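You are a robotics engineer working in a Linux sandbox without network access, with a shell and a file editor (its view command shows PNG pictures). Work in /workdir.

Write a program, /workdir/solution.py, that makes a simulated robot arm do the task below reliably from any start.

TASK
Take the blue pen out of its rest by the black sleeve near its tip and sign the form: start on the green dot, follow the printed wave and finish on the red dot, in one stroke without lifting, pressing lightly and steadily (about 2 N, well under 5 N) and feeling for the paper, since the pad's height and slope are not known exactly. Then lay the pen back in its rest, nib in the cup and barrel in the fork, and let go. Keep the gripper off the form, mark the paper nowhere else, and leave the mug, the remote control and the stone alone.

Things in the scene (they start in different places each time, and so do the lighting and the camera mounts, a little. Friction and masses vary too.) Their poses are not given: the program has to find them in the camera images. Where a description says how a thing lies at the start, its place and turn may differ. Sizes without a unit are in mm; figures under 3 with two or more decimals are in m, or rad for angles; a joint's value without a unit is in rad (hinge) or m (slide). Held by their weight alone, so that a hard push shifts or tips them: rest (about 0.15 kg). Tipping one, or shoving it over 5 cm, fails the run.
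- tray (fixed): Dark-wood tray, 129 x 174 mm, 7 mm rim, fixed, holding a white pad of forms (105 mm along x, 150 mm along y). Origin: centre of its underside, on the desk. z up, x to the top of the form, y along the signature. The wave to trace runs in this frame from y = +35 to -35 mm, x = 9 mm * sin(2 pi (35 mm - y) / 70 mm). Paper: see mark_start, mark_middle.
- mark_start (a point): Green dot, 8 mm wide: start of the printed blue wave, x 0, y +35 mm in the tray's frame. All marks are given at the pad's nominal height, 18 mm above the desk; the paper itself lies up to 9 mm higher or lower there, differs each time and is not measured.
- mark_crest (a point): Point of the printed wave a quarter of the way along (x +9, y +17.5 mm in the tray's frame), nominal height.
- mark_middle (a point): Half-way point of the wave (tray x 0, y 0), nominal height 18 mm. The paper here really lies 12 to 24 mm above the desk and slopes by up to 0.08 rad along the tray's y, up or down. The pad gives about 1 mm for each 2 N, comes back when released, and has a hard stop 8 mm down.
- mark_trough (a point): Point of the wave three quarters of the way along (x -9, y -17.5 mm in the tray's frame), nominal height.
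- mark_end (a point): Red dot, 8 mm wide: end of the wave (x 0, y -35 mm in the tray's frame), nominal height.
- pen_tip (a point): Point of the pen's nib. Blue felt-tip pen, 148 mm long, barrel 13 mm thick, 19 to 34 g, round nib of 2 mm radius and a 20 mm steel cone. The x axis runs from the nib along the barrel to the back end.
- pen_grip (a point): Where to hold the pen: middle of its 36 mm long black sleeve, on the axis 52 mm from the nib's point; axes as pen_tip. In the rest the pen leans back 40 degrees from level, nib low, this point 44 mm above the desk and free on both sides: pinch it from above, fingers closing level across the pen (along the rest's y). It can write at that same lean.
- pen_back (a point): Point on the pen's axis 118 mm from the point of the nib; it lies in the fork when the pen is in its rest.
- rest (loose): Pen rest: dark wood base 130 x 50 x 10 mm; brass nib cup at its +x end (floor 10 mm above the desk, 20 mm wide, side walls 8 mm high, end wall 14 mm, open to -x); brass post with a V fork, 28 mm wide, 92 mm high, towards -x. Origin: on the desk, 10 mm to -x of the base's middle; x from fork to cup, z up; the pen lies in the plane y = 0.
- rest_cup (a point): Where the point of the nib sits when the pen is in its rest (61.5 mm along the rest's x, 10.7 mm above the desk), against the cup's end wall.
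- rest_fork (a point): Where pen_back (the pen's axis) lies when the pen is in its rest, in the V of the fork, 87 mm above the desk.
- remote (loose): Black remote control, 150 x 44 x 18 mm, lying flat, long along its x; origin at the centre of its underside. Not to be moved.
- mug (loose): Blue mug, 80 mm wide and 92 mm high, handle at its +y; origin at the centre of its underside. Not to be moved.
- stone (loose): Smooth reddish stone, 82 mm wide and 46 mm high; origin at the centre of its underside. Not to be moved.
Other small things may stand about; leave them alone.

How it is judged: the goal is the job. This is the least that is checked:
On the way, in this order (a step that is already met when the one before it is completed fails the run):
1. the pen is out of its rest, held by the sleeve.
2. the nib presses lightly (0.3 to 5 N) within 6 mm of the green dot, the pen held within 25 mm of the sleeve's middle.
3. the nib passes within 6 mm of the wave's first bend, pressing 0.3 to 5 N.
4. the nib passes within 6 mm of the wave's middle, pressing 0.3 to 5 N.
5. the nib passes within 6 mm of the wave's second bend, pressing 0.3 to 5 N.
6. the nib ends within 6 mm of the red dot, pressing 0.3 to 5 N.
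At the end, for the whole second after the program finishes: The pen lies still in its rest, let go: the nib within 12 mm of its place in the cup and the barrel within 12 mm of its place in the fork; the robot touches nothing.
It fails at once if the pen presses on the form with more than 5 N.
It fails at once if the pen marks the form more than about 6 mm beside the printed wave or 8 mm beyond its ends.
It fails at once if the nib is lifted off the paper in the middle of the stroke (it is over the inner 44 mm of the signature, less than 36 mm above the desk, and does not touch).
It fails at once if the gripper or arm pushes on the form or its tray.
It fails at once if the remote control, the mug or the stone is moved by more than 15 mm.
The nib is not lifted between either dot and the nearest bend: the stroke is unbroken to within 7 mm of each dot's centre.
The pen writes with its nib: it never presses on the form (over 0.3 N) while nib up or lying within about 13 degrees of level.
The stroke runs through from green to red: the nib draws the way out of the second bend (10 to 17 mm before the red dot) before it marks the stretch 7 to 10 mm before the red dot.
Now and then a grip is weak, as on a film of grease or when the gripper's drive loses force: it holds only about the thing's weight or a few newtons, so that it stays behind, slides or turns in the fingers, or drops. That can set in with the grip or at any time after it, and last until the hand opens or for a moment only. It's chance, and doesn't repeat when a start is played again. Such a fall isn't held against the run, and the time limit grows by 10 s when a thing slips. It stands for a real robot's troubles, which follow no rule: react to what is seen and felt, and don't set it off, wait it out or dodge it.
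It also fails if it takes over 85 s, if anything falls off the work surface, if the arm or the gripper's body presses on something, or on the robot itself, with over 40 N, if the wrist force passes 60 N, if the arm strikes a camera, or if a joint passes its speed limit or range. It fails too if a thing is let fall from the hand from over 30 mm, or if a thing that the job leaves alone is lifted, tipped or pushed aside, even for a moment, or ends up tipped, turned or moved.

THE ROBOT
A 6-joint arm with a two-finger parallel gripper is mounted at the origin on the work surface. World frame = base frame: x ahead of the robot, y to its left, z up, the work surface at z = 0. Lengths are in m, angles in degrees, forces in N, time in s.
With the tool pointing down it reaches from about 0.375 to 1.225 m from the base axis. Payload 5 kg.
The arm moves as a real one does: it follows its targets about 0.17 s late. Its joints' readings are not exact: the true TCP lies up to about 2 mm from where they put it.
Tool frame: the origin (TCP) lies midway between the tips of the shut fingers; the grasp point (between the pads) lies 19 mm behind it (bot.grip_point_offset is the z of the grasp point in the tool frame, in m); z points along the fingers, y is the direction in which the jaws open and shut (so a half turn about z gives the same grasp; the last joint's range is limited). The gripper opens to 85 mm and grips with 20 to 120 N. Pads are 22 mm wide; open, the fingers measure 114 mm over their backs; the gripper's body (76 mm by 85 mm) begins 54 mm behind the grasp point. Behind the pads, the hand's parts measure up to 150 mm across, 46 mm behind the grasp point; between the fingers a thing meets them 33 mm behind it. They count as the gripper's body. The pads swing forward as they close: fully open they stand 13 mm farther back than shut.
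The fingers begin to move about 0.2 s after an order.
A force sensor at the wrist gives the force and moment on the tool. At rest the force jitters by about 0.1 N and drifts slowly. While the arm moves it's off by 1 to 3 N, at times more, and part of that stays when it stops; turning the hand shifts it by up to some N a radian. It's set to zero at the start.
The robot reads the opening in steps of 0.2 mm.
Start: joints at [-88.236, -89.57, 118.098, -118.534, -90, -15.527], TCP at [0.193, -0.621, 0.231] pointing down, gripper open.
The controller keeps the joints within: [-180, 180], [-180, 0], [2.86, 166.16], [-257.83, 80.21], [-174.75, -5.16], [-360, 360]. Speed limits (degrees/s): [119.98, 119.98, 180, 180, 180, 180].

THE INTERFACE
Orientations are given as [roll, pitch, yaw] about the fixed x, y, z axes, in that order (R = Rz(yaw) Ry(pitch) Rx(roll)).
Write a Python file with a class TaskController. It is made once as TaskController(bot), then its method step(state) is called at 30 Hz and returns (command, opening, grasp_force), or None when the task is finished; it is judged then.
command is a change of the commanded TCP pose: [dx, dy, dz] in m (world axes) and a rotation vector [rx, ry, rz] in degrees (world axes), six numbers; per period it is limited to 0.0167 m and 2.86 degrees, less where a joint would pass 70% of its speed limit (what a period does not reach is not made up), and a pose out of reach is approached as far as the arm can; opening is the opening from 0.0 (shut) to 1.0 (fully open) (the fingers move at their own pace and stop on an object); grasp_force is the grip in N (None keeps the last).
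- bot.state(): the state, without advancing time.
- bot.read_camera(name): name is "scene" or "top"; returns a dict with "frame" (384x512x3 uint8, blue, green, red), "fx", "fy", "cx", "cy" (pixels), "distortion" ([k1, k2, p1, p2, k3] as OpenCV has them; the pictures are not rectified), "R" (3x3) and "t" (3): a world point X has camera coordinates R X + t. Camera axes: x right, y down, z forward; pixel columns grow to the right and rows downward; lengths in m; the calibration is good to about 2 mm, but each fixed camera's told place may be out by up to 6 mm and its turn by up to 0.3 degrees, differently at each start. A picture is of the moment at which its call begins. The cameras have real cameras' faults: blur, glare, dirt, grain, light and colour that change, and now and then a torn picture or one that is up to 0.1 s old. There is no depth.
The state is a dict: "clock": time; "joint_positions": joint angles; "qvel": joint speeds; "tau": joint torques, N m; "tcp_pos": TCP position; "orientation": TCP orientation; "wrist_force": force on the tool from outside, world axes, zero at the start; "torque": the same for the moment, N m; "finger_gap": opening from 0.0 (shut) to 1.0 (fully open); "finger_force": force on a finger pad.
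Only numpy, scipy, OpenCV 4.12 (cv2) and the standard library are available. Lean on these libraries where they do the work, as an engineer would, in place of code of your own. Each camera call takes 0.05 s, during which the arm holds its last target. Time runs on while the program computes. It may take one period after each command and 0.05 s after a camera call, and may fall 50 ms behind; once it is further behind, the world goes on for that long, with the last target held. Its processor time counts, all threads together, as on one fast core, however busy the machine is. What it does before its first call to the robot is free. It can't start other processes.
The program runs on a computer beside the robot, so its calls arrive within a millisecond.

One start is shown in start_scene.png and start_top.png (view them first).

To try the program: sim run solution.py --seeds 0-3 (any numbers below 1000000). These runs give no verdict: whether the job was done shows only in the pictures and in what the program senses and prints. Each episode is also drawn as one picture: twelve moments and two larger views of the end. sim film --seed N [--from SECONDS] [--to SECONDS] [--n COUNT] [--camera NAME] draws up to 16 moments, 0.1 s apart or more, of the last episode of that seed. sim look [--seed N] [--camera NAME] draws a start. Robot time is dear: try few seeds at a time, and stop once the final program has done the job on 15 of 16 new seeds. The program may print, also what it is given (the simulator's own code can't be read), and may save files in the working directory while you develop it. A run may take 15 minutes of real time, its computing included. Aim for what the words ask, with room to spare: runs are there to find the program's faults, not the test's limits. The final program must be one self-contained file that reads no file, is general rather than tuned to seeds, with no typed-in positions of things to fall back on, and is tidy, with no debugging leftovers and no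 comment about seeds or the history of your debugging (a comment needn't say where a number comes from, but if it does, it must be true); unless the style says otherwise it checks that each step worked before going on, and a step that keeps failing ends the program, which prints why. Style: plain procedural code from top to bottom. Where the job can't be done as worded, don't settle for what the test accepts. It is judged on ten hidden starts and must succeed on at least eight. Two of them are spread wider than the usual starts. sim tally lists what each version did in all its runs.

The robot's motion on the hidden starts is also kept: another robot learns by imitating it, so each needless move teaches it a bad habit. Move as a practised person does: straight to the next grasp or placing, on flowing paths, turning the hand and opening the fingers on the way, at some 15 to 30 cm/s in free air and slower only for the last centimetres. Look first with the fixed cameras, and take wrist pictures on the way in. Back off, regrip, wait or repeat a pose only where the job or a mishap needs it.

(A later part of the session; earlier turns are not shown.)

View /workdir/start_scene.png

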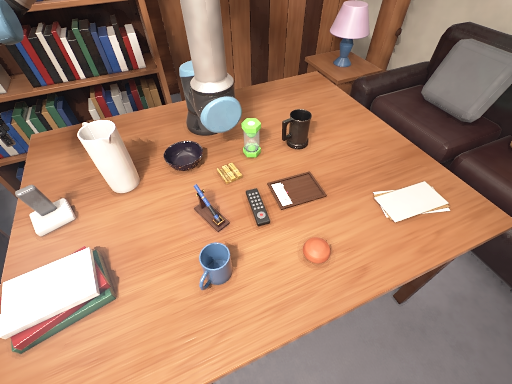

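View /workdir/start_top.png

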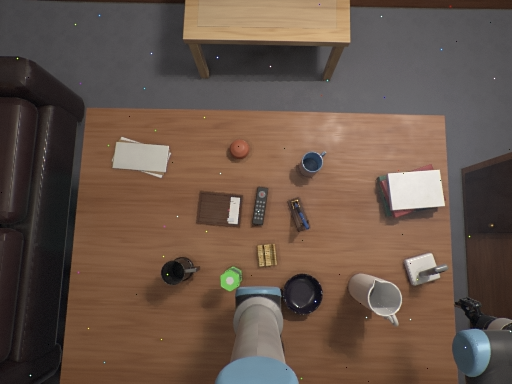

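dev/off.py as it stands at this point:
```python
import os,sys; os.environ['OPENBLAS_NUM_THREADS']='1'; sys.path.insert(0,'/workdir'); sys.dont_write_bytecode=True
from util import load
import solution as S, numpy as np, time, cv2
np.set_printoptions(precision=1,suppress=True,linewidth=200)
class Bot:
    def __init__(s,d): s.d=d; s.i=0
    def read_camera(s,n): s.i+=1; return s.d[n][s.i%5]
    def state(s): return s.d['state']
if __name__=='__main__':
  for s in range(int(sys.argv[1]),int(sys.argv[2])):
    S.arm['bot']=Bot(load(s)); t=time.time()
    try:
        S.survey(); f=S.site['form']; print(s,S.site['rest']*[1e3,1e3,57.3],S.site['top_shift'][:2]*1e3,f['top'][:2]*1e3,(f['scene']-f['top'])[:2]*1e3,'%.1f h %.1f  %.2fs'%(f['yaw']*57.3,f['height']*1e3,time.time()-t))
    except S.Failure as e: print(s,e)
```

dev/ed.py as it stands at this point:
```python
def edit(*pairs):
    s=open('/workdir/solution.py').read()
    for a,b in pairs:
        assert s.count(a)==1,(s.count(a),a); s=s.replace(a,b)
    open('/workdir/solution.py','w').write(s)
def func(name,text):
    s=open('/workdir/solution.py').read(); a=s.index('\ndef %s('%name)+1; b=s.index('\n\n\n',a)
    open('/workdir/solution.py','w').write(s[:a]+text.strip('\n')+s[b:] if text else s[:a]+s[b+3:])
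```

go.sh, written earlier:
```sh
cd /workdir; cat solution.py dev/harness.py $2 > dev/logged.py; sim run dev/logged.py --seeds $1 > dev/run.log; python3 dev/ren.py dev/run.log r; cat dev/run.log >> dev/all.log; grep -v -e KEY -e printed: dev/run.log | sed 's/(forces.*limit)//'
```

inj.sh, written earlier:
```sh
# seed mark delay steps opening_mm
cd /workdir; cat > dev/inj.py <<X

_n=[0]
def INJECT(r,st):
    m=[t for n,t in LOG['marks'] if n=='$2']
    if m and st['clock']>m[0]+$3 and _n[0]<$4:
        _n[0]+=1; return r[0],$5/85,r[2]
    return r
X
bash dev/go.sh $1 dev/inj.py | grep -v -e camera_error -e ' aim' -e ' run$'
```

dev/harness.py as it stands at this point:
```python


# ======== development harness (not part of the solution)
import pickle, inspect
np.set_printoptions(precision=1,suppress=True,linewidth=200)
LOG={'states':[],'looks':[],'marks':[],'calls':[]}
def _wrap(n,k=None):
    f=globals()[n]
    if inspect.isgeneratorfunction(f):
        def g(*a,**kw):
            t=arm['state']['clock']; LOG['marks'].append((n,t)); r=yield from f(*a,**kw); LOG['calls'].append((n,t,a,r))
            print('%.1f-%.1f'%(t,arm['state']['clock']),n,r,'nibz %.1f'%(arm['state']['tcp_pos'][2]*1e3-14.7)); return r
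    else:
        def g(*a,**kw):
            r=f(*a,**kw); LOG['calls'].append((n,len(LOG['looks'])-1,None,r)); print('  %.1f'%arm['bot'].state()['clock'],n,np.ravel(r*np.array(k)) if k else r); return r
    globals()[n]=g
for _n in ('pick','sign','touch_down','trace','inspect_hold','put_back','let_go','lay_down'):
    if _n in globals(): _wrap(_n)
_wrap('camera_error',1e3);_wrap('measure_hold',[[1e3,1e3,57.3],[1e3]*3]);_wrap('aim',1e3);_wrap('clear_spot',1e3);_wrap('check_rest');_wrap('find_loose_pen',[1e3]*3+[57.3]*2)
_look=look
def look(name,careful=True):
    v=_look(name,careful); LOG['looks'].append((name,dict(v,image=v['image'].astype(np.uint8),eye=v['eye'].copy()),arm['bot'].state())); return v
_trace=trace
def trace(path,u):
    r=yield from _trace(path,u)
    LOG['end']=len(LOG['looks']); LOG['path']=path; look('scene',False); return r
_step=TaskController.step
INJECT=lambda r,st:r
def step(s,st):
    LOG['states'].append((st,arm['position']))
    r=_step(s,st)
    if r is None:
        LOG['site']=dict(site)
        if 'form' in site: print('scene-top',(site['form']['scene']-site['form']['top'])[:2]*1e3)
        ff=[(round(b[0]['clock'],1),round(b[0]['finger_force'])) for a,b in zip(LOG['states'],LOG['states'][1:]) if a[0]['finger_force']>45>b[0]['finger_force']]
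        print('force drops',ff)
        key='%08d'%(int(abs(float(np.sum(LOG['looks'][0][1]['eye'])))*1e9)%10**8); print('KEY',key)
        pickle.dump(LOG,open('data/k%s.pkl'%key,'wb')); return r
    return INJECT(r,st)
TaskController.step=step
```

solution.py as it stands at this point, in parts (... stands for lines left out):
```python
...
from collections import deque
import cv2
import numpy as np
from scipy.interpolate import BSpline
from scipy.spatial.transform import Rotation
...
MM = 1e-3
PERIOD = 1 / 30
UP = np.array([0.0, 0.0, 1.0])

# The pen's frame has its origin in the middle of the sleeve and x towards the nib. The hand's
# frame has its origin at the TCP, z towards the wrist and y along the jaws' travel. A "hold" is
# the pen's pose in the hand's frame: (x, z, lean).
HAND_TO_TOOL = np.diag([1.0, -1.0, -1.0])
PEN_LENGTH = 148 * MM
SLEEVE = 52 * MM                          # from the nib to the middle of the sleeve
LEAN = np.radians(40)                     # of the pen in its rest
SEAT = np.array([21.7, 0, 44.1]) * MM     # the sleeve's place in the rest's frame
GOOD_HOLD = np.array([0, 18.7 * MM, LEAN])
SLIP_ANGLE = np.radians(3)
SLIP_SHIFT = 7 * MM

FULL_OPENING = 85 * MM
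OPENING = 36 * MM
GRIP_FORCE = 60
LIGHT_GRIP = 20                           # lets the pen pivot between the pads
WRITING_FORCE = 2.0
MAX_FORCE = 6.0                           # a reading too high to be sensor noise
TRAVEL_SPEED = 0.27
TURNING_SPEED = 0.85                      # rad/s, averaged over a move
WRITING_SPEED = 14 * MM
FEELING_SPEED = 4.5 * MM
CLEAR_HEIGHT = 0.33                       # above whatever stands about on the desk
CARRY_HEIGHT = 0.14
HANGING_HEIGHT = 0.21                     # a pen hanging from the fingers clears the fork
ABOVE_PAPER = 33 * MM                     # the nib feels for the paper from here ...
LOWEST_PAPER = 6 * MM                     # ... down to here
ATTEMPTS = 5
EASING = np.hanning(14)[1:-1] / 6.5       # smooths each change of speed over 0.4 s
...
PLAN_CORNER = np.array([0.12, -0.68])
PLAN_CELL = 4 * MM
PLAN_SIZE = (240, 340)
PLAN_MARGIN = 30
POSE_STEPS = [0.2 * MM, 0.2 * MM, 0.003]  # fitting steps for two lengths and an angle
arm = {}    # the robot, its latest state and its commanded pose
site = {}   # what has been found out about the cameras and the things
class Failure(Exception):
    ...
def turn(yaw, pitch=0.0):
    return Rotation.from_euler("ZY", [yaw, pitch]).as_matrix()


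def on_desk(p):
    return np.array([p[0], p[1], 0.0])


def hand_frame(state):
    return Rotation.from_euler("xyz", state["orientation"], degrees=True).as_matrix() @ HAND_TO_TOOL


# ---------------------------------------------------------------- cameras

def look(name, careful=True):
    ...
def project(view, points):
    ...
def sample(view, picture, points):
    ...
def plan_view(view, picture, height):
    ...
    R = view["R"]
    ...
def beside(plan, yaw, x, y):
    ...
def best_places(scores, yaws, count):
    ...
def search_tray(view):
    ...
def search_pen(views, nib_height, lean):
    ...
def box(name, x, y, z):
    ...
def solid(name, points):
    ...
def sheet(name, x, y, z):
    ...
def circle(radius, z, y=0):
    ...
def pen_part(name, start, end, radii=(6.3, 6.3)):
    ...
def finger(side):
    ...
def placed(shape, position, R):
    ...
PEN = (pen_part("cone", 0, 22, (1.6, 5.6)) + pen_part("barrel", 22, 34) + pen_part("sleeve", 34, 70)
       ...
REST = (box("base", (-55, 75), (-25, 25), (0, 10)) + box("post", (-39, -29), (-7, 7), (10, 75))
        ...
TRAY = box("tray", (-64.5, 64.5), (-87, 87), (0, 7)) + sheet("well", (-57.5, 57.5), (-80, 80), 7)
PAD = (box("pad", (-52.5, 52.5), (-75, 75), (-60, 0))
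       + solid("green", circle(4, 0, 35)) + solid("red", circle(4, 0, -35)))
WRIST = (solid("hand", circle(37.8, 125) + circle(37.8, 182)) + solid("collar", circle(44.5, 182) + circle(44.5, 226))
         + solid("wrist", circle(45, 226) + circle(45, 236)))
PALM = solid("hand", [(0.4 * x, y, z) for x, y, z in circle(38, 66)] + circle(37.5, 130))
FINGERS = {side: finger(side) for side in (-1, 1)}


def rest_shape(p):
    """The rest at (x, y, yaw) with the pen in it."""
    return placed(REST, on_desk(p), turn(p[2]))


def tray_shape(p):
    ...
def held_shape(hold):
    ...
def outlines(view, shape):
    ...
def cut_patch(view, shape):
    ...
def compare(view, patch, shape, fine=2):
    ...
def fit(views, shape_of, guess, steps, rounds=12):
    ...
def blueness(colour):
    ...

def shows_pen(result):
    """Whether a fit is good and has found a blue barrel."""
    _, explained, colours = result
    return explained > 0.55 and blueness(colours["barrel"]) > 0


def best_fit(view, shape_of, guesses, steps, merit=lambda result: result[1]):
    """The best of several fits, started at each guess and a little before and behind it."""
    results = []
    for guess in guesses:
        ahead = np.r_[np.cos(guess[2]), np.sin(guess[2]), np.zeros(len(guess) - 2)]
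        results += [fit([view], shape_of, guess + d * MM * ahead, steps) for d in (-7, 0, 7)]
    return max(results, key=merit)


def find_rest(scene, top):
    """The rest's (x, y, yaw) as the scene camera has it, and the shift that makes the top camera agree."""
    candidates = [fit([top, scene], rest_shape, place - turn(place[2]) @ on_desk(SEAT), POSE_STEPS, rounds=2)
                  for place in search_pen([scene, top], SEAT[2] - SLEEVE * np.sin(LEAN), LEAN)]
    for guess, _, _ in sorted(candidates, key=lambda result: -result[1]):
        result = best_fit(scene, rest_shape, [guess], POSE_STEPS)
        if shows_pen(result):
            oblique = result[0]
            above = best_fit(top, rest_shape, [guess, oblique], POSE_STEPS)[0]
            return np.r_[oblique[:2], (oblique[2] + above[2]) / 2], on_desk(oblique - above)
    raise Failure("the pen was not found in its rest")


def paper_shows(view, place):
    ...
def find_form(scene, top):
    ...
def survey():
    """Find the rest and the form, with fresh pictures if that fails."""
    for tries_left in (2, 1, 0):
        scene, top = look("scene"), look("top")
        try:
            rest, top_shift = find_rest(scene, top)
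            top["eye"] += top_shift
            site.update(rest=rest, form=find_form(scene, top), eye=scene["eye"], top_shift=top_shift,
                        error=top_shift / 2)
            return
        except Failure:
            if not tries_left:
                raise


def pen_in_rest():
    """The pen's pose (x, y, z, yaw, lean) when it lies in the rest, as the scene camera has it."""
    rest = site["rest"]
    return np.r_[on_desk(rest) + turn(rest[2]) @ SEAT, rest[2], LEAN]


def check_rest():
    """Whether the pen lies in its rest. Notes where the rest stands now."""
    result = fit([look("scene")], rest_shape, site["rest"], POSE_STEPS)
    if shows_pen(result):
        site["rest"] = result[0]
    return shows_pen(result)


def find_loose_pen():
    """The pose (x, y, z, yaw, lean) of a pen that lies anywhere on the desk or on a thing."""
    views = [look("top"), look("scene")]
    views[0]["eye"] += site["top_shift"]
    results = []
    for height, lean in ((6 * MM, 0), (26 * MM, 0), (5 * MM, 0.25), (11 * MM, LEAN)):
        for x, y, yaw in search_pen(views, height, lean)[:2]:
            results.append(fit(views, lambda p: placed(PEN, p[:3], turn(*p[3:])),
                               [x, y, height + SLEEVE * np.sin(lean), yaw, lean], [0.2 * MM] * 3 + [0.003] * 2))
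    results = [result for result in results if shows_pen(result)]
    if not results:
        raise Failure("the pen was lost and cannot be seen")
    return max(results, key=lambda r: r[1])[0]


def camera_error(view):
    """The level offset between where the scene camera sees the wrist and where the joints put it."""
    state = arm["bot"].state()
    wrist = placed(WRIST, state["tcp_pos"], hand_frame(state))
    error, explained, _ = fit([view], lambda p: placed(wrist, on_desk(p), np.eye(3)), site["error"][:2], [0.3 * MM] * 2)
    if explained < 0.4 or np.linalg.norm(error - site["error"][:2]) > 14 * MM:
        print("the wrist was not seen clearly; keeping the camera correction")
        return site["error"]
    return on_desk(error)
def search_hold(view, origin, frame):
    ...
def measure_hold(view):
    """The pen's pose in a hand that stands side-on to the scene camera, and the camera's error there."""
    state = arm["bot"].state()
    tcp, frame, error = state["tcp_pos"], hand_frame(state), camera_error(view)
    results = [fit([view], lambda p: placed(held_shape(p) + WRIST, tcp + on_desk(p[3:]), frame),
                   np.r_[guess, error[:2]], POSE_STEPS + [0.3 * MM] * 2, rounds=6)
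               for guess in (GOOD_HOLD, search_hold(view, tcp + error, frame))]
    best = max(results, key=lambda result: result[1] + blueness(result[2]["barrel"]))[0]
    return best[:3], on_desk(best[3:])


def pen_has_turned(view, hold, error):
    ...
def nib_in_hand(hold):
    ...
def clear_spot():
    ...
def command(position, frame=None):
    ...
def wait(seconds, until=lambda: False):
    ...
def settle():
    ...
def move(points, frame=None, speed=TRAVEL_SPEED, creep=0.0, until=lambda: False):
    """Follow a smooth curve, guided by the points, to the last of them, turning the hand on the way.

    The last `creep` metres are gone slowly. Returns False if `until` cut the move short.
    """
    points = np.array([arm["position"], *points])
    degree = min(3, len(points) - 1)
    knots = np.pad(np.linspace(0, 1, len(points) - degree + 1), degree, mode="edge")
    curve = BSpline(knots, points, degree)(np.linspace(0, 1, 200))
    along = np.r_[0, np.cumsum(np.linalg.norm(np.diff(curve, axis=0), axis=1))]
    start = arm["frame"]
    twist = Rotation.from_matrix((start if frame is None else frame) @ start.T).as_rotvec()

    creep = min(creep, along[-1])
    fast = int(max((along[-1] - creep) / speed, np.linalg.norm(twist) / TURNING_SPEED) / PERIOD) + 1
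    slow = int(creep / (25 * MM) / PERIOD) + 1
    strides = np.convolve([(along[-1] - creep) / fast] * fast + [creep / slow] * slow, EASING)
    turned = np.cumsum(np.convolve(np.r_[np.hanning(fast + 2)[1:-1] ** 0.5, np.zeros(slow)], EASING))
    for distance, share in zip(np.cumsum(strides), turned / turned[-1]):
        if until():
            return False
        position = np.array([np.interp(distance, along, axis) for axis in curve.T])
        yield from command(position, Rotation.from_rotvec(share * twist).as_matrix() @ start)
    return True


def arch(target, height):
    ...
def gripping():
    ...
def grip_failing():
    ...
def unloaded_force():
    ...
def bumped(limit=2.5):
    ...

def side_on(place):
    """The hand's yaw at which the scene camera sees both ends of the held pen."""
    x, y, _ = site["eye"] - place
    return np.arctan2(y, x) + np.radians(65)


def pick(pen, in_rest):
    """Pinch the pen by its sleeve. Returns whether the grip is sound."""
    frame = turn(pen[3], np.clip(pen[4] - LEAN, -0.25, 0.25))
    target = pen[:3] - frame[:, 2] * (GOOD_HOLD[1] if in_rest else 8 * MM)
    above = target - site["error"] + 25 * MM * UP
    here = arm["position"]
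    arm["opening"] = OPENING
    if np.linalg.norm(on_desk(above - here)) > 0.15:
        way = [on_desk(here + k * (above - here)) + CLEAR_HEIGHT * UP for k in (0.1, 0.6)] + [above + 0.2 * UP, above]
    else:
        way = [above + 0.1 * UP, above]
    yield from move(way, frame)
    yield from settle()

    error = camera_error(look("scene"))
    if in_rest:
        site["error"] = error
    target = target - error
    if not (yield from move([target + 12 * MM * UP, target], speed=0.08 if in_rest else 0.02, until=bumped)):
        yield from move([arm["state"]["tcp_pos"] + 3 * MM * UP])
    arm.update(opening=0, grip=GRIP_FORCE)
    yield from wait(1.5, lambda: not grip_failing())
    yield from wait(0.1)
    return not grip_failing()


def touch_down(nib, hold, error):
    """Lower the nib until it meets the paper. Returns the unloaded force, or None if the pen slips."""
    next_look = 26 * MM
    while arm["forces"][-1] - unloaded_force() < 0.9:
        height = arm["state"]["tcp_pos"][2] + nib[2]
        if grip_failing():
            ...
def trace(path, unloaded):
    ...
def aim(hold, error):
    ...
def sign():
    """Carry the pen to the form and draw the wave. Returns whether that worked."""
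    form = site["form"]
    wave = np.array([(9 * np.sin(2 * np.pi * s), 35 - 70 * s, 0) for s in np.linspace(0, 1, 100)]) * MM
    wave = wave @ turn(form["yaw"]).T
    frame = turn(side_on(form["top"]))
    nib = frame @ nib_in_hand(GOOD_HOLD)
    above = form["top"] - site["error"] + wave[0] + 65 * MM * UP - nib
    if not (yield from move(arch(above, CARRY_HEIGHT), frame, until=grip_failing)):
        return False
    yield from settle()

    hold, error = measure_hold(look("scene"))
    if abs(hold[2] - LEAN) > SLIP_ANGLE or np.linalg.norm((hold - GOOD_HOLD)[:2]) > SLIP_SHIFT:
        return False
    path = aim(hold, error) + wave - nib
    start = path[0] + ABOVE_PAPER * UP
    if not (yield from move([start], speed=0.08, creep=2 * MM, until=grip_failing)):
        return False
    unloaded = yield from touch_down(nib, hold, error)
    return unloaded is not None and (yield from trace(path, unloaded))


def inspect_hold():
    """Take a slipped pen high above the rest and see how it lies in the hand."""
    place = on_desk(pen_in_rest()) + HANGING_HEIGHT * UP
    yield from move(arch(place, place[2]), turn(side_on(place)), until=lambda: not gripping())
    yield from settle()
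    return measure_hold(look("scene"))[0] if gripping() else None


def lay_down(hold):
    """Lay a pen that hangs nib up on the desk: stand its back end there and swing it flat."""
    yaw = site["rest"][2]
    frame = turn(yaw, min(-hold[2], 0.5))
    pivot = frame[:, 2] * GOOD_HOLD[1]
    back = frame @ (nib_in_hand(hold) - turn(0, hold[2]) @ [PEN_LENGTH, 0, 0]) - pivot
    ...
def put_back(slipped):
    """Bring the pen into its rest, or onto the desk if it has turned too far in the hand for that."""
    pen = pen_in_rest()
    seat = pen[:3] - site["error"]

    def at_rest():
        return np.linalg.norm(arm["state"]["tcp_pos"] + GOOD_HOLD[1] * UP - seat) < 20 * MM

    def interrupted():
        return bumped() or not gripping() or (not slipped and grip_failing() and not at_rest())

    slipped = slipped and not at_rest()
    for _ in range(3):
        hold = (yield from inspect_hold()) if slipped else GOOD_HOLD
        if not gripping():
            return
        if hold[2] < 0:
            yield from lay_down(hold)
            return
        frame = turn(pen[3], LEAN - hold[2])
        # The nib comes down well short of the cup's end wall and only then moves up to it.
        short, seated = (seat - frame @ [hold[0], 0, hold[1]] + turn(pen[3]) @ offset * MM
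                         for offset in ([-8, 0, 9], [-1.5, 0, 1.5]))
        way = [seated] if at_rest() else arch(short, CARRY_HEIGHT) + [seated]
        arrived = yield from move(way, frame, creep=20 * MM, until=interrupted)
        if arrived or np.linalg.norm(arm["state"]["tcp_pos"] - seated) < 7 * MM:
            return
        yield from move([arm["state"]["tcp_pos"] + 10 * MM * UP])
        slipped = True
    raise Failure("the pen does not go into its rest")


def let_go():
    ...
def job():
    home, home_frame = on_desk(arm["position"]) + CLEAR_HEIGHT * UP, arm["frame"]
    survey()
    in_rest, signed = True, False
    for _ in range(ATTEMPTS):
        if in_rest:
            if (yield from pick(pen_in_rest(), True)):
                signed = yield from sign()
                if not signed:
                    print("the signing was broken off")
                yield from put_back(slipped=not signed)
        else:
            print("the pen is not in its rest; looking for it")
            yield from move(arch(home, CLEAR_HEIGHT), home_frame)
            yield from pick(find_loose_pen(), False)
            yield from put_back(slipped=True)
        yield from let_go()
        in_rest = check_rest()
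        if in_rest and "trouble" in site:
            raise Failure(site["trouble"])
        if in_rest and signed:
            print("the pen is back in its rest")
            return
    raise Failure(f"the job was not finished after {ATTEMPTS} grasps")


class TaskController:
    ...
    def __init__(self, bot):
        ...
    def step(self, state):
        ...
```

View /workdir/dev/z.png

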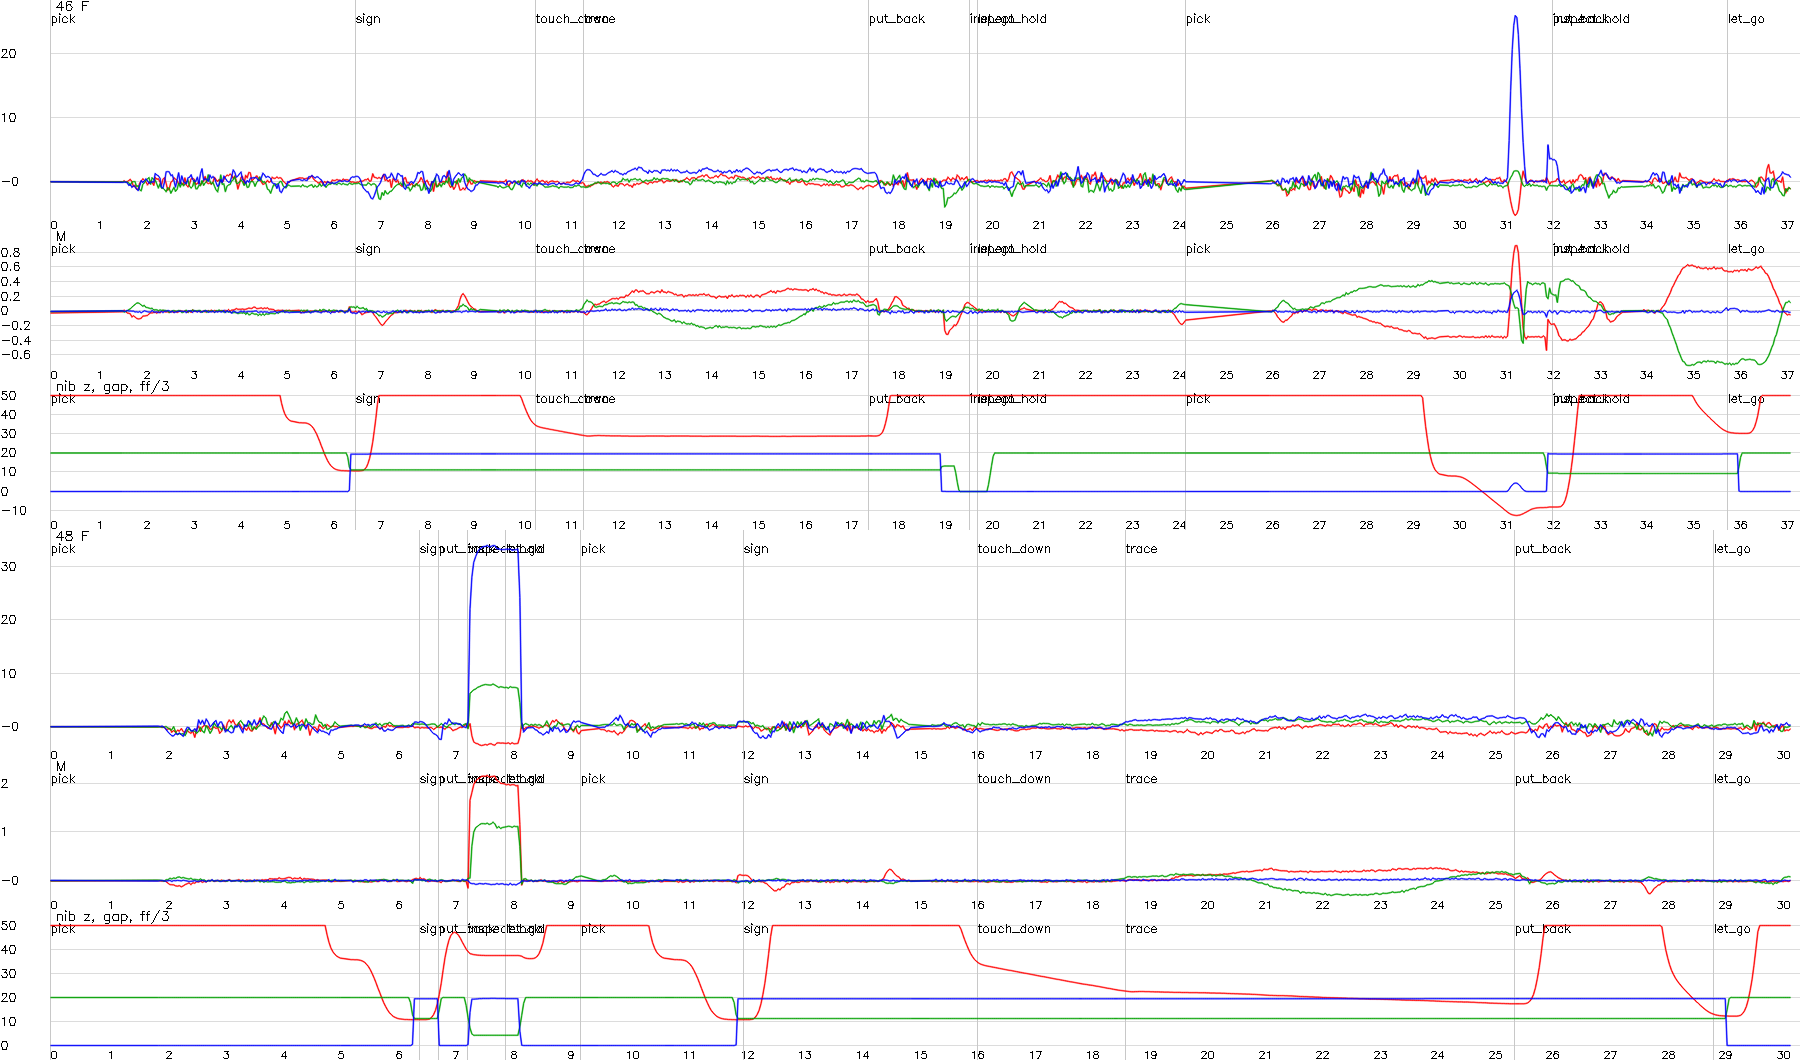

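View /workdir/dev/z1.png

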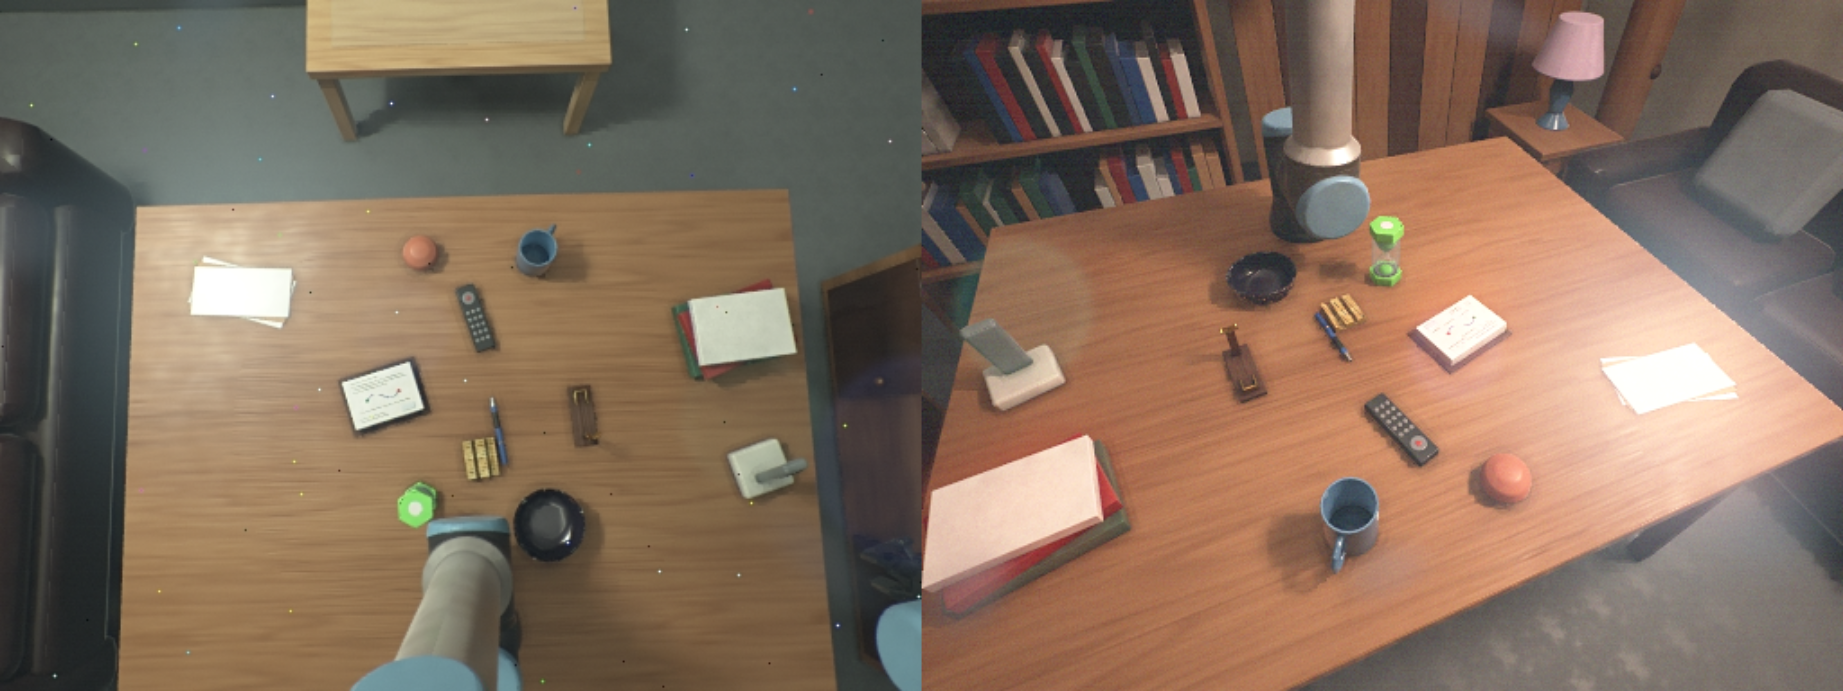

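```bash
cd /workdir; cat > dev/a9.py <<'E'
from off import *
from solution import *
f32=lambda l:dict(l[1],image=l[1]['image'].astype(np.float32))
for s in (44,46):
    L=load(s,'r'); i=[k for k,l in enumerate(L['looks']) if l[0]=='top'][1]; V=[f32(l) for l in L['looks'][i:i+2]]; V[0]['eye']=V[0]['eye']+L['site']['top_shift']
    for h,lean in ((6 * MM, 0), (26 * MM, 0), (5 * MM, 0.25), (11 * MM, LEAN)):
        for x,y,yaw in search_pen(V,h,lean)[:2]:
            r=fit(V, lambda p: placed(PEN, p[:3], turn(*p[3:])),[x, y, h + SLEEVE * np.sin(lean), yaw, lean], [0.2 * MM] * 3 + [0.003] * 2)
            print(s,r[0]*[1e3,1e3,1e3,57,57],'%.2f %.2f'%(r[1],blueness(r[2]['barrel'])))
for s in (2,9,10,12,13,27,31,35,40,41,44,45,46,47,48,49,50,51):
    L=load(s,'r'); o=[]
    for i in (0,-1,L.get('end',-1)):
        v=f32(L['looks'][i]); r=fit([v],rest_shape,L['site']['rest'],POSE_STEPS); o.append('%.2f %5.2f %5.2f |'%(r[1],blueness(r[2]['barrel']),blueness(np.median(cut_patch(v,rest_shape(r[0]))[3],0))))
    print(s,*o)
E
python3 dev/a9.py
```

```text
44 [445.  -59.9   6.7   3.8   6.1] 0.50 0.08
44 [ 341.9  -66.3   11.4 -176.1    9.8] 0.43 -0.04
44 [446.8 -60.6  10.9   3.3   4.6] 0.49 0.08
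44 [ 340.1  -66.7   21.9 -176.    -0.9] 0.33 -0.04
44 [446.  -57.8   2.9   7.   15.1] 0.50 0.02
44 [ 350.2  -65.9   11.1 -176.1   13.7] 0.46 -0.04
44 [ 882.  -208.9   30.8  -35.5   47.9] 0.22 -0.03
44 [ 816.  -175.1   39.6  161.4   46.5] 0.22 0.10
46 [ 659.4 -131.3    5.3   43.4    0.6] 0.64 0.06
46 [ 572.3 -207.2    9.1 -138.9    1.5] 0.23 -0.08
46 [ 659.7 -131.3    6.6   43.3   -0.4] 0.64 0.06
46 [ 573.3 -207.2   16.3 -137.1    0.1] 0.33 -0.18
46 [ 659.6 -131.2    5.5   43.4    1. ] 0.65 0.06
46 [ 659.2 -131.8    6.4 -136.4   10.1] 0.47 -0.27
46 [ 686.6 -328.1   49.  -166.8   47.1] 0.24 0.03
46 [ 772.9 -327.4   32.9   -6.8   56.7] 0.07 -0.15
2 0.89  0.12 -0.42 | 0.89  0.11 -0.42 | 0.89  0.11 -0.42 |
9 0.88  0.07 -0.35 | 0.88  0.07 -0.33 | 0.88  0.07 -0.33 |
10 0.91  0.17 -0.37 | 0.93  0.16 -0.36 | 0.93  0.16 -0.36 |
12 0.76  0.09 -0.33 | 0.78  0.09 -0.32 | 0.78  0.09 -0.32 |
13 0.92  0.17 -0.32 | 0.92  0.16 -0.31 | 0.92  0.16 -0.31 |
27 0.91  0.15 -0.40 | 0.87  0.16 -0.39 | 0.87  0.16 -0.39 |
31 0.92  0.18 -0.31 | 0.91  0.18 -0.33 | 0.91  0.18 -0.33 |
35 0.95  0.10 -0.30 | 0.94  0.09 -0.30 | 0.94  0.09 -0.30 |
40 0.93  0.16 -0.30 | 0.93  0.17 -0.29 | 0.89 -0.28 -0.30 |
41 0.89  0.17 -0.43 | 0.90  0.16 -0.43 | 0.90 -0.43 -0.43 |
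44 0.82  0.12 -0.30 | 0.85 -0.26 -0.30 | 0.85 -0.26 -0.30 |
45 0.83  0.17 -0.34 | 0.84  0.14 -0.33 | 0.69 -0.38 -0.33 |
46 0.90  0.10 -0.39 | 0.88  0.07 -0.38 | 0.77 -0.38 -0.37 |
47 0.89  0.16 -0.37 | 0.89  0.15 -0.37 | 0.90 -0.39 -0.37 |
48 0.87  0.20 -0.33 | 0.88  0.19 -0.33 | 0.79 -0.33 -0.33 |
49 0.86  0.12 -0.36 | 0.86  0.12 -0.36 | 0.92 -0.37 -0.36 |
50 0.91  0.20 -0.38 | 0.91  0.20 -0.37 | 0.88 -0.38 -0.37 |
51 0.87  0.14 -0.22 | 0.86  0.13 -0.21 | 0.77 -0.22 -0.20 |
```

```bash
cd /workdir/dev; python3 - <<'E'
from ed import *
func('shows_pen','''
def shows_pen(view, result, needed=0.55):
    """Whether a fit explains enough and has found a barrel much bluer than the desk."""
    _, explained, colours = result
    desk = np.median(view["image"][140:260:6, 140:380:6], axis=(0, 1))
    return explained > needed and blueness(colours["barrel"]) > blueness(desk) + 0.22
''')
func('check_rest','''
def check_rest():
    """Whether the pen lies in its rest. Notes where the rest stands now."""
    view = look("scene")
    result = fit([view], rest_shape, site["rest"], POSE_STEPS)
    if not shows_pen(view, result):
        return False
    site["rest"] = result[0]
    return True
''')
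func('find_loose_pen','''
def find_loose_pen():
    """The pose (x, y, z, yaw, lean) of a pen that lies anywhere on the desk or on a thing."""
    top, scene = look("top"), look("scene")
    top["eye"] += site["top_shift"]
    results = []
    for height, lean in ((PEN_RADIUS, 0), (26 * MM, 0), (5 * MM, 0.25), (11 * MM, LEAN)):
        for x, y, yaw in search_pen([top, scene], height, lean)[:2]:
            guess = [x, y, height + SLEEVE * np.sin(lean), yaw, lean]
            results.append(fit([top, scene], pen_shape, guess, [0.2 * MM] * 3 + [0.003] * 2))
    results = [result for result in results if shows_pen(scene, result, 0.35)]
    if not results:
        raise Failure("the pen was lost and cannot be seen")
    pen = max(results, key=pen_merit)[0]
    if pen[2] < 2 * PEN_RADIUS and abs(pen[4]) < 0.15:
        x, y, yaw = fit([scene], lambda p: pen_shape([*p[:2], PEN_RADIUS, p[2], 0]), pen[[0, 1, 3]], POSE_STEPS)[0]
        return np.array([x, y, PEN_RADIUS, yaw, 0])
    return pen
''')
func('pick','''
def pick(pen, in_rest):
    """Pinch the pen by its sleeve. Returns whether the grip is sound."""
    frame = turn(pen[3], np.clip(pen[4] - LEAN, -0.1, 0.1))
    depth = min(3.5 * MM + SLEEVE * abs(np.sin(pen[4])) * 0.6, GOOD_HOLD[1])    # keeps the fingertips off the ground
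    target = pen[:3] - depth * frame[:, 2]
    above = target - site["error"] + 25 * MM * UP
    here = arm["position"]
    arm["opening"] = OPENING
    if np.linalg.norm(on_desk(above - here)) > 0.15:
        way = [on_desk(here + k * (above - here)) + CLEAR_HEIGHT * UP for k in (0.1, 0.6)] + [above + 0.2 * UP, above]
    else:
        way = [above + 0.1 * UP, above]
    yield from move(way, frame)
    yield from settle()

    error = camera_error(look("scene"))
    if in_rest:
        site["error"] = error
    target = target - error
    if not (yield from move([target + 12 * MM * UP, target], speed=0.08 if in_rest else 0.015, until=bumped)):
        yield from back_off(1 * MM)
    arm.update(opening=0, grip=GRIP_FORCE)
    yield from wait(1.2, lambda: not grip_failing())
    yield from wait(0.1)
    return not grip_failing()
''')
func('inspect_hold','''
def inspect_hold():
    """Take a slipped pen high above the rest and see how it lies in the hand. None if it is gone."""
    place = on_desk(pen_in_rest()) + HANGING_HEIGHT * UP
    if not (yield from move(arch(place, place[2]), turn(side_on(place)), until=lambda: not gripping())):
        return None
    yield from settle()
    return measure_hold(look("scene"))[0]
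''')
edit(("        if shows_pen(result):\n","        if shows_pen(scene, result):\n"),
("def best_fit(",'''def pen_merit(result):
    return result[1] + blueness(result[2]["barrel"])


def best_fit('''),
('key=lambda result: result[1] + blueness(result[2]["barrel"]))[0]','key=pen_merit)[0]'),
("def rest_shape(",'''def pen_shape(p):
    """The pen at (x, y, z, yaw, lean)."""
    return placed(PEN, p[:3], turn(*p[3:]))


def rest_shape('''),
("SLEEVE = 52","PEN_RADIUS = 6.5 * MM\nSLEEVE = 52"),
('eye=scene["eye"], top_shift=top_shift,\n                        error','eye=scene["eye"], top=top,\n                        top_shift=top_shift, error'),
("def arch(",'''def back_off(distance):
    """Take the load off at once after a bump, and rise a little."""
    yield from command(arm["state"]["tcp_pos"])
    yield from move([arm["position"] + distance * UP])


def arch('''),
('''        if not gripping():
            return
        if hold[2] < 0:''','''        if hold is None or not gripping():
            return
        if hold[2] < -0.12:'''),
('''        if arrived or np.linalg.norm(arm["state"]["tcp_pos"] - seated) < 7 * MM:
            return
        yield from move([arm["state"]["tcp_pos"] + 10 * MM * UP])
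''','''        if not arrived and bumped():
            yield from back_off(0.5 * MM)
        if np.linalg.norm(arm["position"] - seated) < 7 * MM:
            return
'''),
('''            yield from move(arch(home, CLEAR_HEIGHT), home_frame)
            yield from pick(find_loose_pen(), False)
            yield from put_back(slipped=True)''','''            yield from move(arch(home, CLEAR_HEIGHT), home_frame)
            if (yield from pick(find_loose_pen(), False)):
                yield from put_back(slipped=True)'''))
E
bash inj.sh 41 sign 0.9 5 13.2; bash inj.sh 44 sign 0.75 12 30; bash inj.sh 46 sign 1.3 3 13.0;  bash inj.sh 47 sign 1.0 14 12.7
```

```text
seed 41: ran (45.72 s, 2.93 s of it while the program computed)
  peaks : {'wrist_N': 5.03, 'joint_speed': 0.41}
    0.0-6.7 pick True nibz 10.7
    6.7-7.8 sign False nibz 120.3
    the signing was broken off
    7.8-8.0 inspect_hold None nibz 123.1
    7.8-8.0 put_back None nibz 123.1
    8.0-9.0 let_go None nibz 172.4
      9.2 check_rest False
    the pen is not in its rest; looking for it
      13.9 find_loose_pen [504.6  76.5   6.5  18.6   0. ]
    12.6-20.6 pick True nibz -11.5
      23.0 measure_hold [-0.8  2.2  6.3 -4.   2.5  0. ]
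    20.6-22.7 inspect_hold [-0.   0.   0.1] nibz 195.3
    20.6-25.1 put_back None nibz 29.3
    25.1-26.6 let_go None nibz 171.5
      26.7 check_rest True
    26.6-29.2 pick True nibz 10.7
      32.0 measure_hold [-1.8 17.4 40.8 -3.7  6.2  0. ]
    32.9-33.8 touch_down -0.15326558393365422 nibz 29.4
    signed, pressing 2.0 N (1.2 to 2.5 N)
    33.8-39.9 trace True nibz 29.1
    29.2-39.9 sign True nibz 29.1
    39.9-42.9 put_back None nibz 13.0
    42.9-44.2 let_go None nibz 169.3
      44.4 check_rest True
    the pen is back in its rest
    scene-top [0.1 1.9]
    force drops [(7.8, 0), (25.4, 0), (43.1, 0)]
seed 41 drawn, picture: /workdir/pics/film_70_41.png
seed 44: ran (44.68 s, 2.59 s of it while the program computed)
  peaks : {'wrist_N': 5.43, 'joint_speed': 0.48}
    0.0-5.8 pick True nibz 10.7
    5.8-6.8 sign False nibz 115.1
    the signing was broken off
    6.8-6.8 inspect_hold None nibz 116.2
    6.8-6.8 put_back None nibz 116.2
    6.8-7.5 let_go None nibz 172.1
      7.7 check_rest False
    the pen is not in its rest; looking for it
      12.0 find_loose_pen [442.2 -60.4   6.5   1.3   0. ]
    10.6-18.3 pick True nibz -11.5
      20.6 measure_hold [0.6 2.4 4.  6.  0.3 0. ]
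    18.3-20.2 inspect_hold [0.  0.  0.1] nibz 195.3
    18.3-23.7 put_back None nibz 30.9
    23.7-25.1 let_go None nibz 172.0
      25.3 check_rest True
    25.1-27.8 pick True nibz 10.7
      30.8 measure_hold [-0.1 17.2 40.   2.6 -0.8  0. ]
    31.6-32.6 touch_down -0.12863729651827516 nibz 29.4
    signed, pressing 2.0 N (1.3 to 2.7 N)
    32.6-38.7 trace True nibz 29.1
    27.8-38.7 sign True nibz 29.1
    38.7-41.8 put_back None nibz 13.0
    41.8-43.2 let_go None nibz 169.2
      43.3 check_rest True
    the pen is back in its rest
    scene-top [-1.4  1.6]
    force drops [(6.8, 0), (23.9, 0), (42.1, 0)]
seed 44 drawn, picture: /workdir/pics/film_71_44.png
seed 46: ran (38.29 s, 1.54 s of it while the program computed)
  peaks : {'wrist_N': 2.23, 'joint_speed': 0.32}
    0.0-6.4 pick True nibz 10.7
    6.4-8.0 sign False nibz 122.6
    the signing was broken off
      10.3 measure_hold [ 1.6  6.7 35.3  4.3  0.2  0. ]
    8.0-9.9 inspect_hold [0.  0.  0.6] nibz 195.2
    8.0-12.1 put_back None nibz 25.1
    12.1-13.4 let_go None nibz 169.8
      13.5 check_rest True
    13.4-16.0 pick True nibz 10.8
    16.0-16.3 sign False nibz 12.7
    the signing was broken off
    16.3-17.3 put_back None nibz 13.1
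    17.3-18.6 let_go None nibz 169.4
      18.8 check_rest True
    18.6-21.3 pick True nibz 10.8
      24.3 measure_hold [ 0.6 19.8 40.   3.2 -0.3  0. ]
    25.1-26.1 touch_down -0.20916818466576467 nibz 29.3
    signed, pressing 2.0 N (1.1 to 2.9 N)
    26.1-32.3 trace True nibz 28.9
    21.3-32.3 sign True nibz 28.9
    32.3-35.5 put_back None nibz 12.9
    35.5-36.8 let_go None nibz 169.4
      36.9 check_rest True
    the pen is back in its rest
    scene-top [-0.7  1.2]
    force drops [(8.0, 3), (12.3, 0), (16.2, 37), (35.7, 0)]
seed 46 drawn, picture: /workdir/pics/film_72_46.png
seed 47: ran (32.31 s, 1.93 s of it while the program computed)
  peaks : {'wrist_N': 2.44, 'joint_speed': 0.35}
    0.0-6.8 pick True nibz 10.8
    6.8-8.1 sign False nibz 121.8
    the signing was broken off
      10.1 measure_hold [-1.1 17.4 39.9 -0.1 -1.8  0. ]
    8.1-9.7 inspect_hold [-0.   0.   0.7] nibz 195.3
    8.1-11.9 put_back None nibz 14.3
    11.9-13.2 let_go None nibz 169.3
      13.4 check_rest True
    13.2-15.9 pick True nibz 10.8
      18.6 measure_hold [-0.6 17.7 40.1 -3.1 -1.7  0. ]
    19.5-20.5 touch_down -0.5072964617465108 nibz 29.4
    signed, pressing 2.0 N (1.0 to 2.5 N)
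    20.5-26.6 trace True nibz 29.1
    15.9-26.6 sign True nibz 29.1
    26.6-29.5 put_back None nibz 13.0
    29.5-30.9 let_go None nibz 169.3
      31.0 check_rest True
    the pen is back in its rest
    scene-top [-2.2 -0.8]
    force drops [(8.1, 9), (12.1, 0), (29.8, 0)]
seed 47 drawn, picture: /workdir/pics/film_73_47.png
```

```bash
cd /workdir; cat > dev/m.py <<'E'
from off import *
for s in eval(sys.argv[1]):
    try: L=load(s,'r'); m=dict(L['marks']); m['trace']
    except Exception: continue
    St=[x[0] for x in L['states']]; t=np.array([x['clock'] for x in St]); F=np.array([x['wrist_force'][2] for x in St]); P=np.array([x['tcp_pos'] for x in St])
    i,j=np.searchsorted(t,[m['touch_down'],m['trace']]); d=lambda k:F[k]-np.median(F[k-44:k-7]); a,b=np.searchsorted(t,[m['put_back'],m['let_go']])
    print(s,'%.2f'%max(d(k) for k in range(i,j-7)),'%.1f'%max(d(k)-12*np.linalg.norm(P[k]-P[k-1])*30 for k in range(a,b)),end=' | ')
print()
E
python3 dev/m.py '[2,9,10,12,13,27,31,35,*range(40,51)]'
cat > dev/grease.sh <<'E'
cd /workdir; cat > dev/inj.py <<X

_on=[1]
def INJECT(r,st):
    m=[t for n,t in LOG['marks'] if n=='$2']
    if m and r[1]>0: _on[0]=0
    if m and st['clock']>m[0]+$3 and _on[0]: return r[0],$4/85,r[2]
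    return r
grip_failing=lambda:not gripping() or (arm['state']['finger_force']<30 and not (_on[0] and any(n=='$2' for n,t in LOG['marks'])))
X
bash dev/go.sh $1 dev/inj.py | grep -v -e camera_error -e ' aim' -e ' run$'
E
bash dev/grease.sh 49 sign 1.0 12.78; bash dev/grease.sh 50 sign 1.0 12.87
```

```text
2 0.44 -0.1 | 9 0.33 -0.1 | 10 0.45 0.6 | 12 0.33 -0.0 | 13 0.52 0.1 | 27 0.33 0.2 | 31 0.53 0.5 | 35 0.32 0.4 | 40 0.50 0.2 | 41 0.67 0.2 | 44 0.30 0.1 | 45 0.05 0.1 | 46 0.54 1.0 | 47 0.21 0.2 | 48 0.42 0.0 | 49 0.28 -0.0 | 50 0.19 0.0 | 
seed 49: ran (62.91 s, 2.21 s of it while the program computed)
  peaks : {'wrist_N': 2.14, 'joint_speed': 0.41}
    0.0-5.8 pick True nibz 10.8
      9.2 measure_hold [-1.6 21.  40.3 -2.6  1.9  0. ]
    10.1-13.1 touch_down -0.25215692928511335 nibz 20.5
    13.1-16.7 trace False nibz 15.0
    5.8-16.7 sign False nibz 15.0
    the signing was broken off
      20.2 measure_hold [ 1.5 19.6 34.1  1.   1.4  0. ]
    16.7-19.8 inspect_hold [0.  0.  0.6] nibz 195.2
    16.7-23.1 put_back None nibz 12.4
    23.1-24.4 let_go None nibz 170.0
      24.6 check_rest True
    24.4-27.1 pick True nibz 10.8
      30.4 measure_hold [-2.5 21.1 40.1 -2.8  2.2  0. ]
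    31.3-32.0 touch_down None nibz 30.4
    27.1-32.0 sign False nibz 30.4
    the signing was broken off
      35.6 measure_hold [ 1.2 19.3 40.4  1.   1.5  0. ]
    32.0-35.1 inspect_hold [0.  0.  0.7] nibz 195.2
    32.0-38.4 put_back None nibz 12.4
    38.4-39.8 let_go None nibz 169.5
      39.9 check_rest True
    39.8-42.5 pick True nibz 10.8
      45.8 measure_hold [-2.3 20.9 40.1 -2.8  2.1  0. ]
    46.7-49.6 touch_down -0.3541834994424495 nibz 21.2
    signed, pressing 1.8 N (1.1 to 2.6 N)
    49.6-56.5 trace True nibz 15.9
    42.5-56.5 sign True nibz 15.9
    56.5-60.0 put_back None nibz 13.0
    60.0-61.4 let_go None nibz 169.3
      61.5 check_rest True
    the pen is back in its rest
    scene-top [-3.9  1.5]
    force drops [(7.1, 7), (32.0, 30), (60.3, 0)]
seed 49 drawn, picture: /workdir/pics/film_74_49.png
seed 50: ran (39.69 s, 2.09 s of it while the program computed)
  peaks : {'wrist_N': 2.4, 'joint_speed': 0.41}
    0.0-6.2 pick True nibz 10.8
      9.3 measure_hold [-1.5 19.4 39.8  0.   2.8  0. ]
    10.1-11.9 touch_down None nibz 26.0
    6.2-11.9 sign False nibz 26.0
    the signing was broken off
      15.3 measure_hold [-2.7 17.6 34.4 -0.4  5.3  0. ]
    11.9-14.9 inspect_hold [-0.   0.   0.6] nibz 195.3
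    11.9-18.4 put_back None nibz 13.8
    18.4-19.8 let_go None nibz 170.0
      20.0 check_rest True
    19.8-22.5 pick True nibz 10.7
      25.6 measure_hold [-1.5 19.1 40.3  0.1  2.7  0. ]
    26.5-27.4 touch_down -0.44225168018196925 nibz 29.4
    signed, pressing 2.0 N (1.1 to 2.6 N)
    27.4-33.5 trace True nibz 29.2
    22.5-33.5 sign True nibz 29.2
    33.5-36.8 put_back None nibz 13.0
    36.8-38.2 let_go None nibz 169.3
      38.3 check_rest True
    the pen is back in its rest
    scene-top [ 3.1 -0.7]
    force drops [(7.5, 6), (37.1, 0)]
seed 50 drawn, picture: /workdir/pics/film_75_50.png
```

```bash
cd /workdir/dev; python3 - <<'E'
from ed import *
func('trace','''
def press(unloaded):
    """Build up the writing force. Returns False if the pen gives way instead."""
    touched = arm["state"]["tcp_pos"][2]
    yield from command(on_desk(arm["position"]) + touched * UP)
    for _ in range(round(8 / PERIOD)):
        force = arm["forces"][-1] - unloaded
        if np.mean(list(arm["forces"])[-5:]) - unloaded > 0.9 * WRITING_FORCE:
            return True
        if force < 0.4:
            touched = arm["position"][2]
        if touched - arm["position"][2] > 2.2 * MM or grip_failing():
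            break
        yield from command(arm["position"] + GIVE * (force - 1.15 * WRITING_FORCE) * PERIOD * UP)
    return False


def trace(path, unloaded):
    """Lead the TCP along a path while its height keeps the writing force. Returns whether it got through."""
    along = arc_lengths(path)
    first_height = height = arm["position"][2]
    distance = speed = slope = 0.0
    forces = []
    for _ in range(round(20 / PERIOD)):
        forces.append(arm["forces"][-1] - unloaded)
        if forces[-1] > MAX_FORCE:
            site["trouble"] = f"the nib pressed too hard ({forces[-1]:.1f} N)"
            break
        # Sinking faster than any slope explains means that the pen yields in the fingers: press less.
        yielded = first_height - height - STEEPEST_SLOPE * distance - 0.8 * MM
        if yielded > 4 * MM or not gripping() or max(forces[-10:]) < 0.3:
            break
        excess = forces[-1] - WRITING_FORCE * np.interp(yielded, [0, 1.5 * MM], [1, 0.45])

        speed += 0.25 * (WRITING_SPEED * np.clip(2.5 - 1.5 * abs(excess), 0, 1) - speed)
        distance += speed * PERIOD
        if distance > along[-1] + 0.25 * WRITING_SPEED:    # the arm has caught up with the path's end
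            print(f"signed, pressing {np.mean(forces):.1f} N ({min(forces):.1f} to {max(forces):.1f} N)")
            return True
        if distance < along[-1]:
            slope = np.clip(slope + 4 * excess * speed * PERIOD, -STEEPEST_SLOPE, STEEPEST_SLOPE)
            height += slope * speed * PERIOD
        height += GIVE * excess * PERIOD
        x, y = (np.interp(distance, along, axis) for axis in path.T[:2])
        yield from command(np.array([x, y, height + 0.08 * MM * excess]))
    return False
''')
edit(("return unloaded is not None and (yield from trace(path, unloaded))","return unloaded is not None and (yield from press(unloaded)) and (yield from trace(path, unloaded))"),
("    along = np.r_[0, np.cumsum(np.linalg.norm(np.diff(curve, axis=0), axis=1))]","    along = arc_lengths(curve)"),
("def hand_frame(","def arc_lengths(curve):\n    return np.r_[0, np.cumsum(np.linalg.norm(np.diff(curve, axis=0), axis=1))]\n\n\ndef hand_frame("),
("CLEAR_HEIGHT = ","GIVE = 1.3 * MM                           # speed at which the nib rises for each newton too much\nSTEEPEST_SLOPE = 0.08\nCLEAR_HEIGHT = "))
h=open('harness.py').read().replace("'touch_down','trace'","'touch_down','press','trace'");open('harness.py','w').write(h)
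E
bash grease.sh 49 sign 1.0 12.78; bash inj.sh 50 sign 1.0 25 12.93
```

```text
seed 49: ran (27.22 s, 1.21 s of it while the program computed)
  peaks : {'wrist_N': 2.08, 'joint_speed': 0.24}
    0.0-5.8 pick True nibz 10.8
      9.1 measure_hold [-1.6 21.  40.  -2.6  1.9  0. ]
    10.0-13.1 touch_down -0.27180917561670404 nibz 20.5
    13.1-14.5 press True nibz 19.2
    signed, pressing 0.7 N (0.0 to 1.9 N)
    14.5-20.9 trace True nibz 9.0
    5.8-20.9 sign True nibz 9.0
    20.9-24.4 put_back None nibz 13.0
    24.4-25.8 let_go None nibz 169.3
      25.9 check_rest True
    the pen is back in its rest
    scene-top [-3.9  1.5]
    force drops [(7.0, 7)]
seed 49 drawn, picture: /workdir/pics/film_76_49.png
seed 50: ran (60.89 s, 4.71 s of it while the program computed)
  peaks : {'wrist_N': 4.21, 'joint_speed': 0.48}
    0.0-6.6 pick True nibz 10.8
    6.6-7.9 sign False nibz 120.3
    the signing was broken off
    7.9-8.7 inspect_hold None nibz 186.5
    7.9-8.7 put_back None nibz 186.5
    8.7-9.7 let_go None nibz 177.6
      9.9 check_rest False
    the pen is not in its rest; looking for it
      14.2 find_loose_pen [584.9 -70.7   6.5  10.    0. ]
    12.7-20.6 pick True nibz -11.5
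    20.6-20.9 inspect_hold None nibz -1.2
    20.6-20.9 put_back None nibz -1.2
    20.9-22.3 let_go None nibz 169.3
      22.4 check_rest False
    the pen is not in its rest; looking for it
      27.1 find_loose_pen [585.5 -72.9   6.5  10.1   0. ]
    25.6-33.5 pick True nibz -11.5
      35.9 measure_hold [-0.3  1.6  6.4 -1.3  5.1  0. ]
    33.5-35.5 inspect_hold [-0.   0.   0.1] nibz 195.3
    33.5-39.2 put_back None nibz 30.1
    39.2-40.6 let_go None nibz 171.4
      40.8 check_rest True
    40.6-43.3 pick True nibz 10.8
      46.4 measure_hold [-1.2 18.4 40.3 -0.1  2.9  0. ]
    47.2-48.2 touch_down -0.36116695925932363 nibz 29.4
    48.2-48.7 press True nibz 29.1
    signed, pressing 2.0 N (1.5 to 2.6 N)
    48.7-54.8 trace True nibz 29.2
    43.3-54.8 sign True nibz 29.2
    54.8-58.0 put_back None nibz 13.0
    58.0-59.4 let_go None nibz 169.3
      59.5 check_rest True
    the pen is back in its rest
    scene-top [ 3.1 -0.7]
    force drops [(7.9, 5), (20.7, 31), (39.4, 0), (58.3, 0)]
seed 50 drawn, picture: /workdir/pics/film_77_50.png
```

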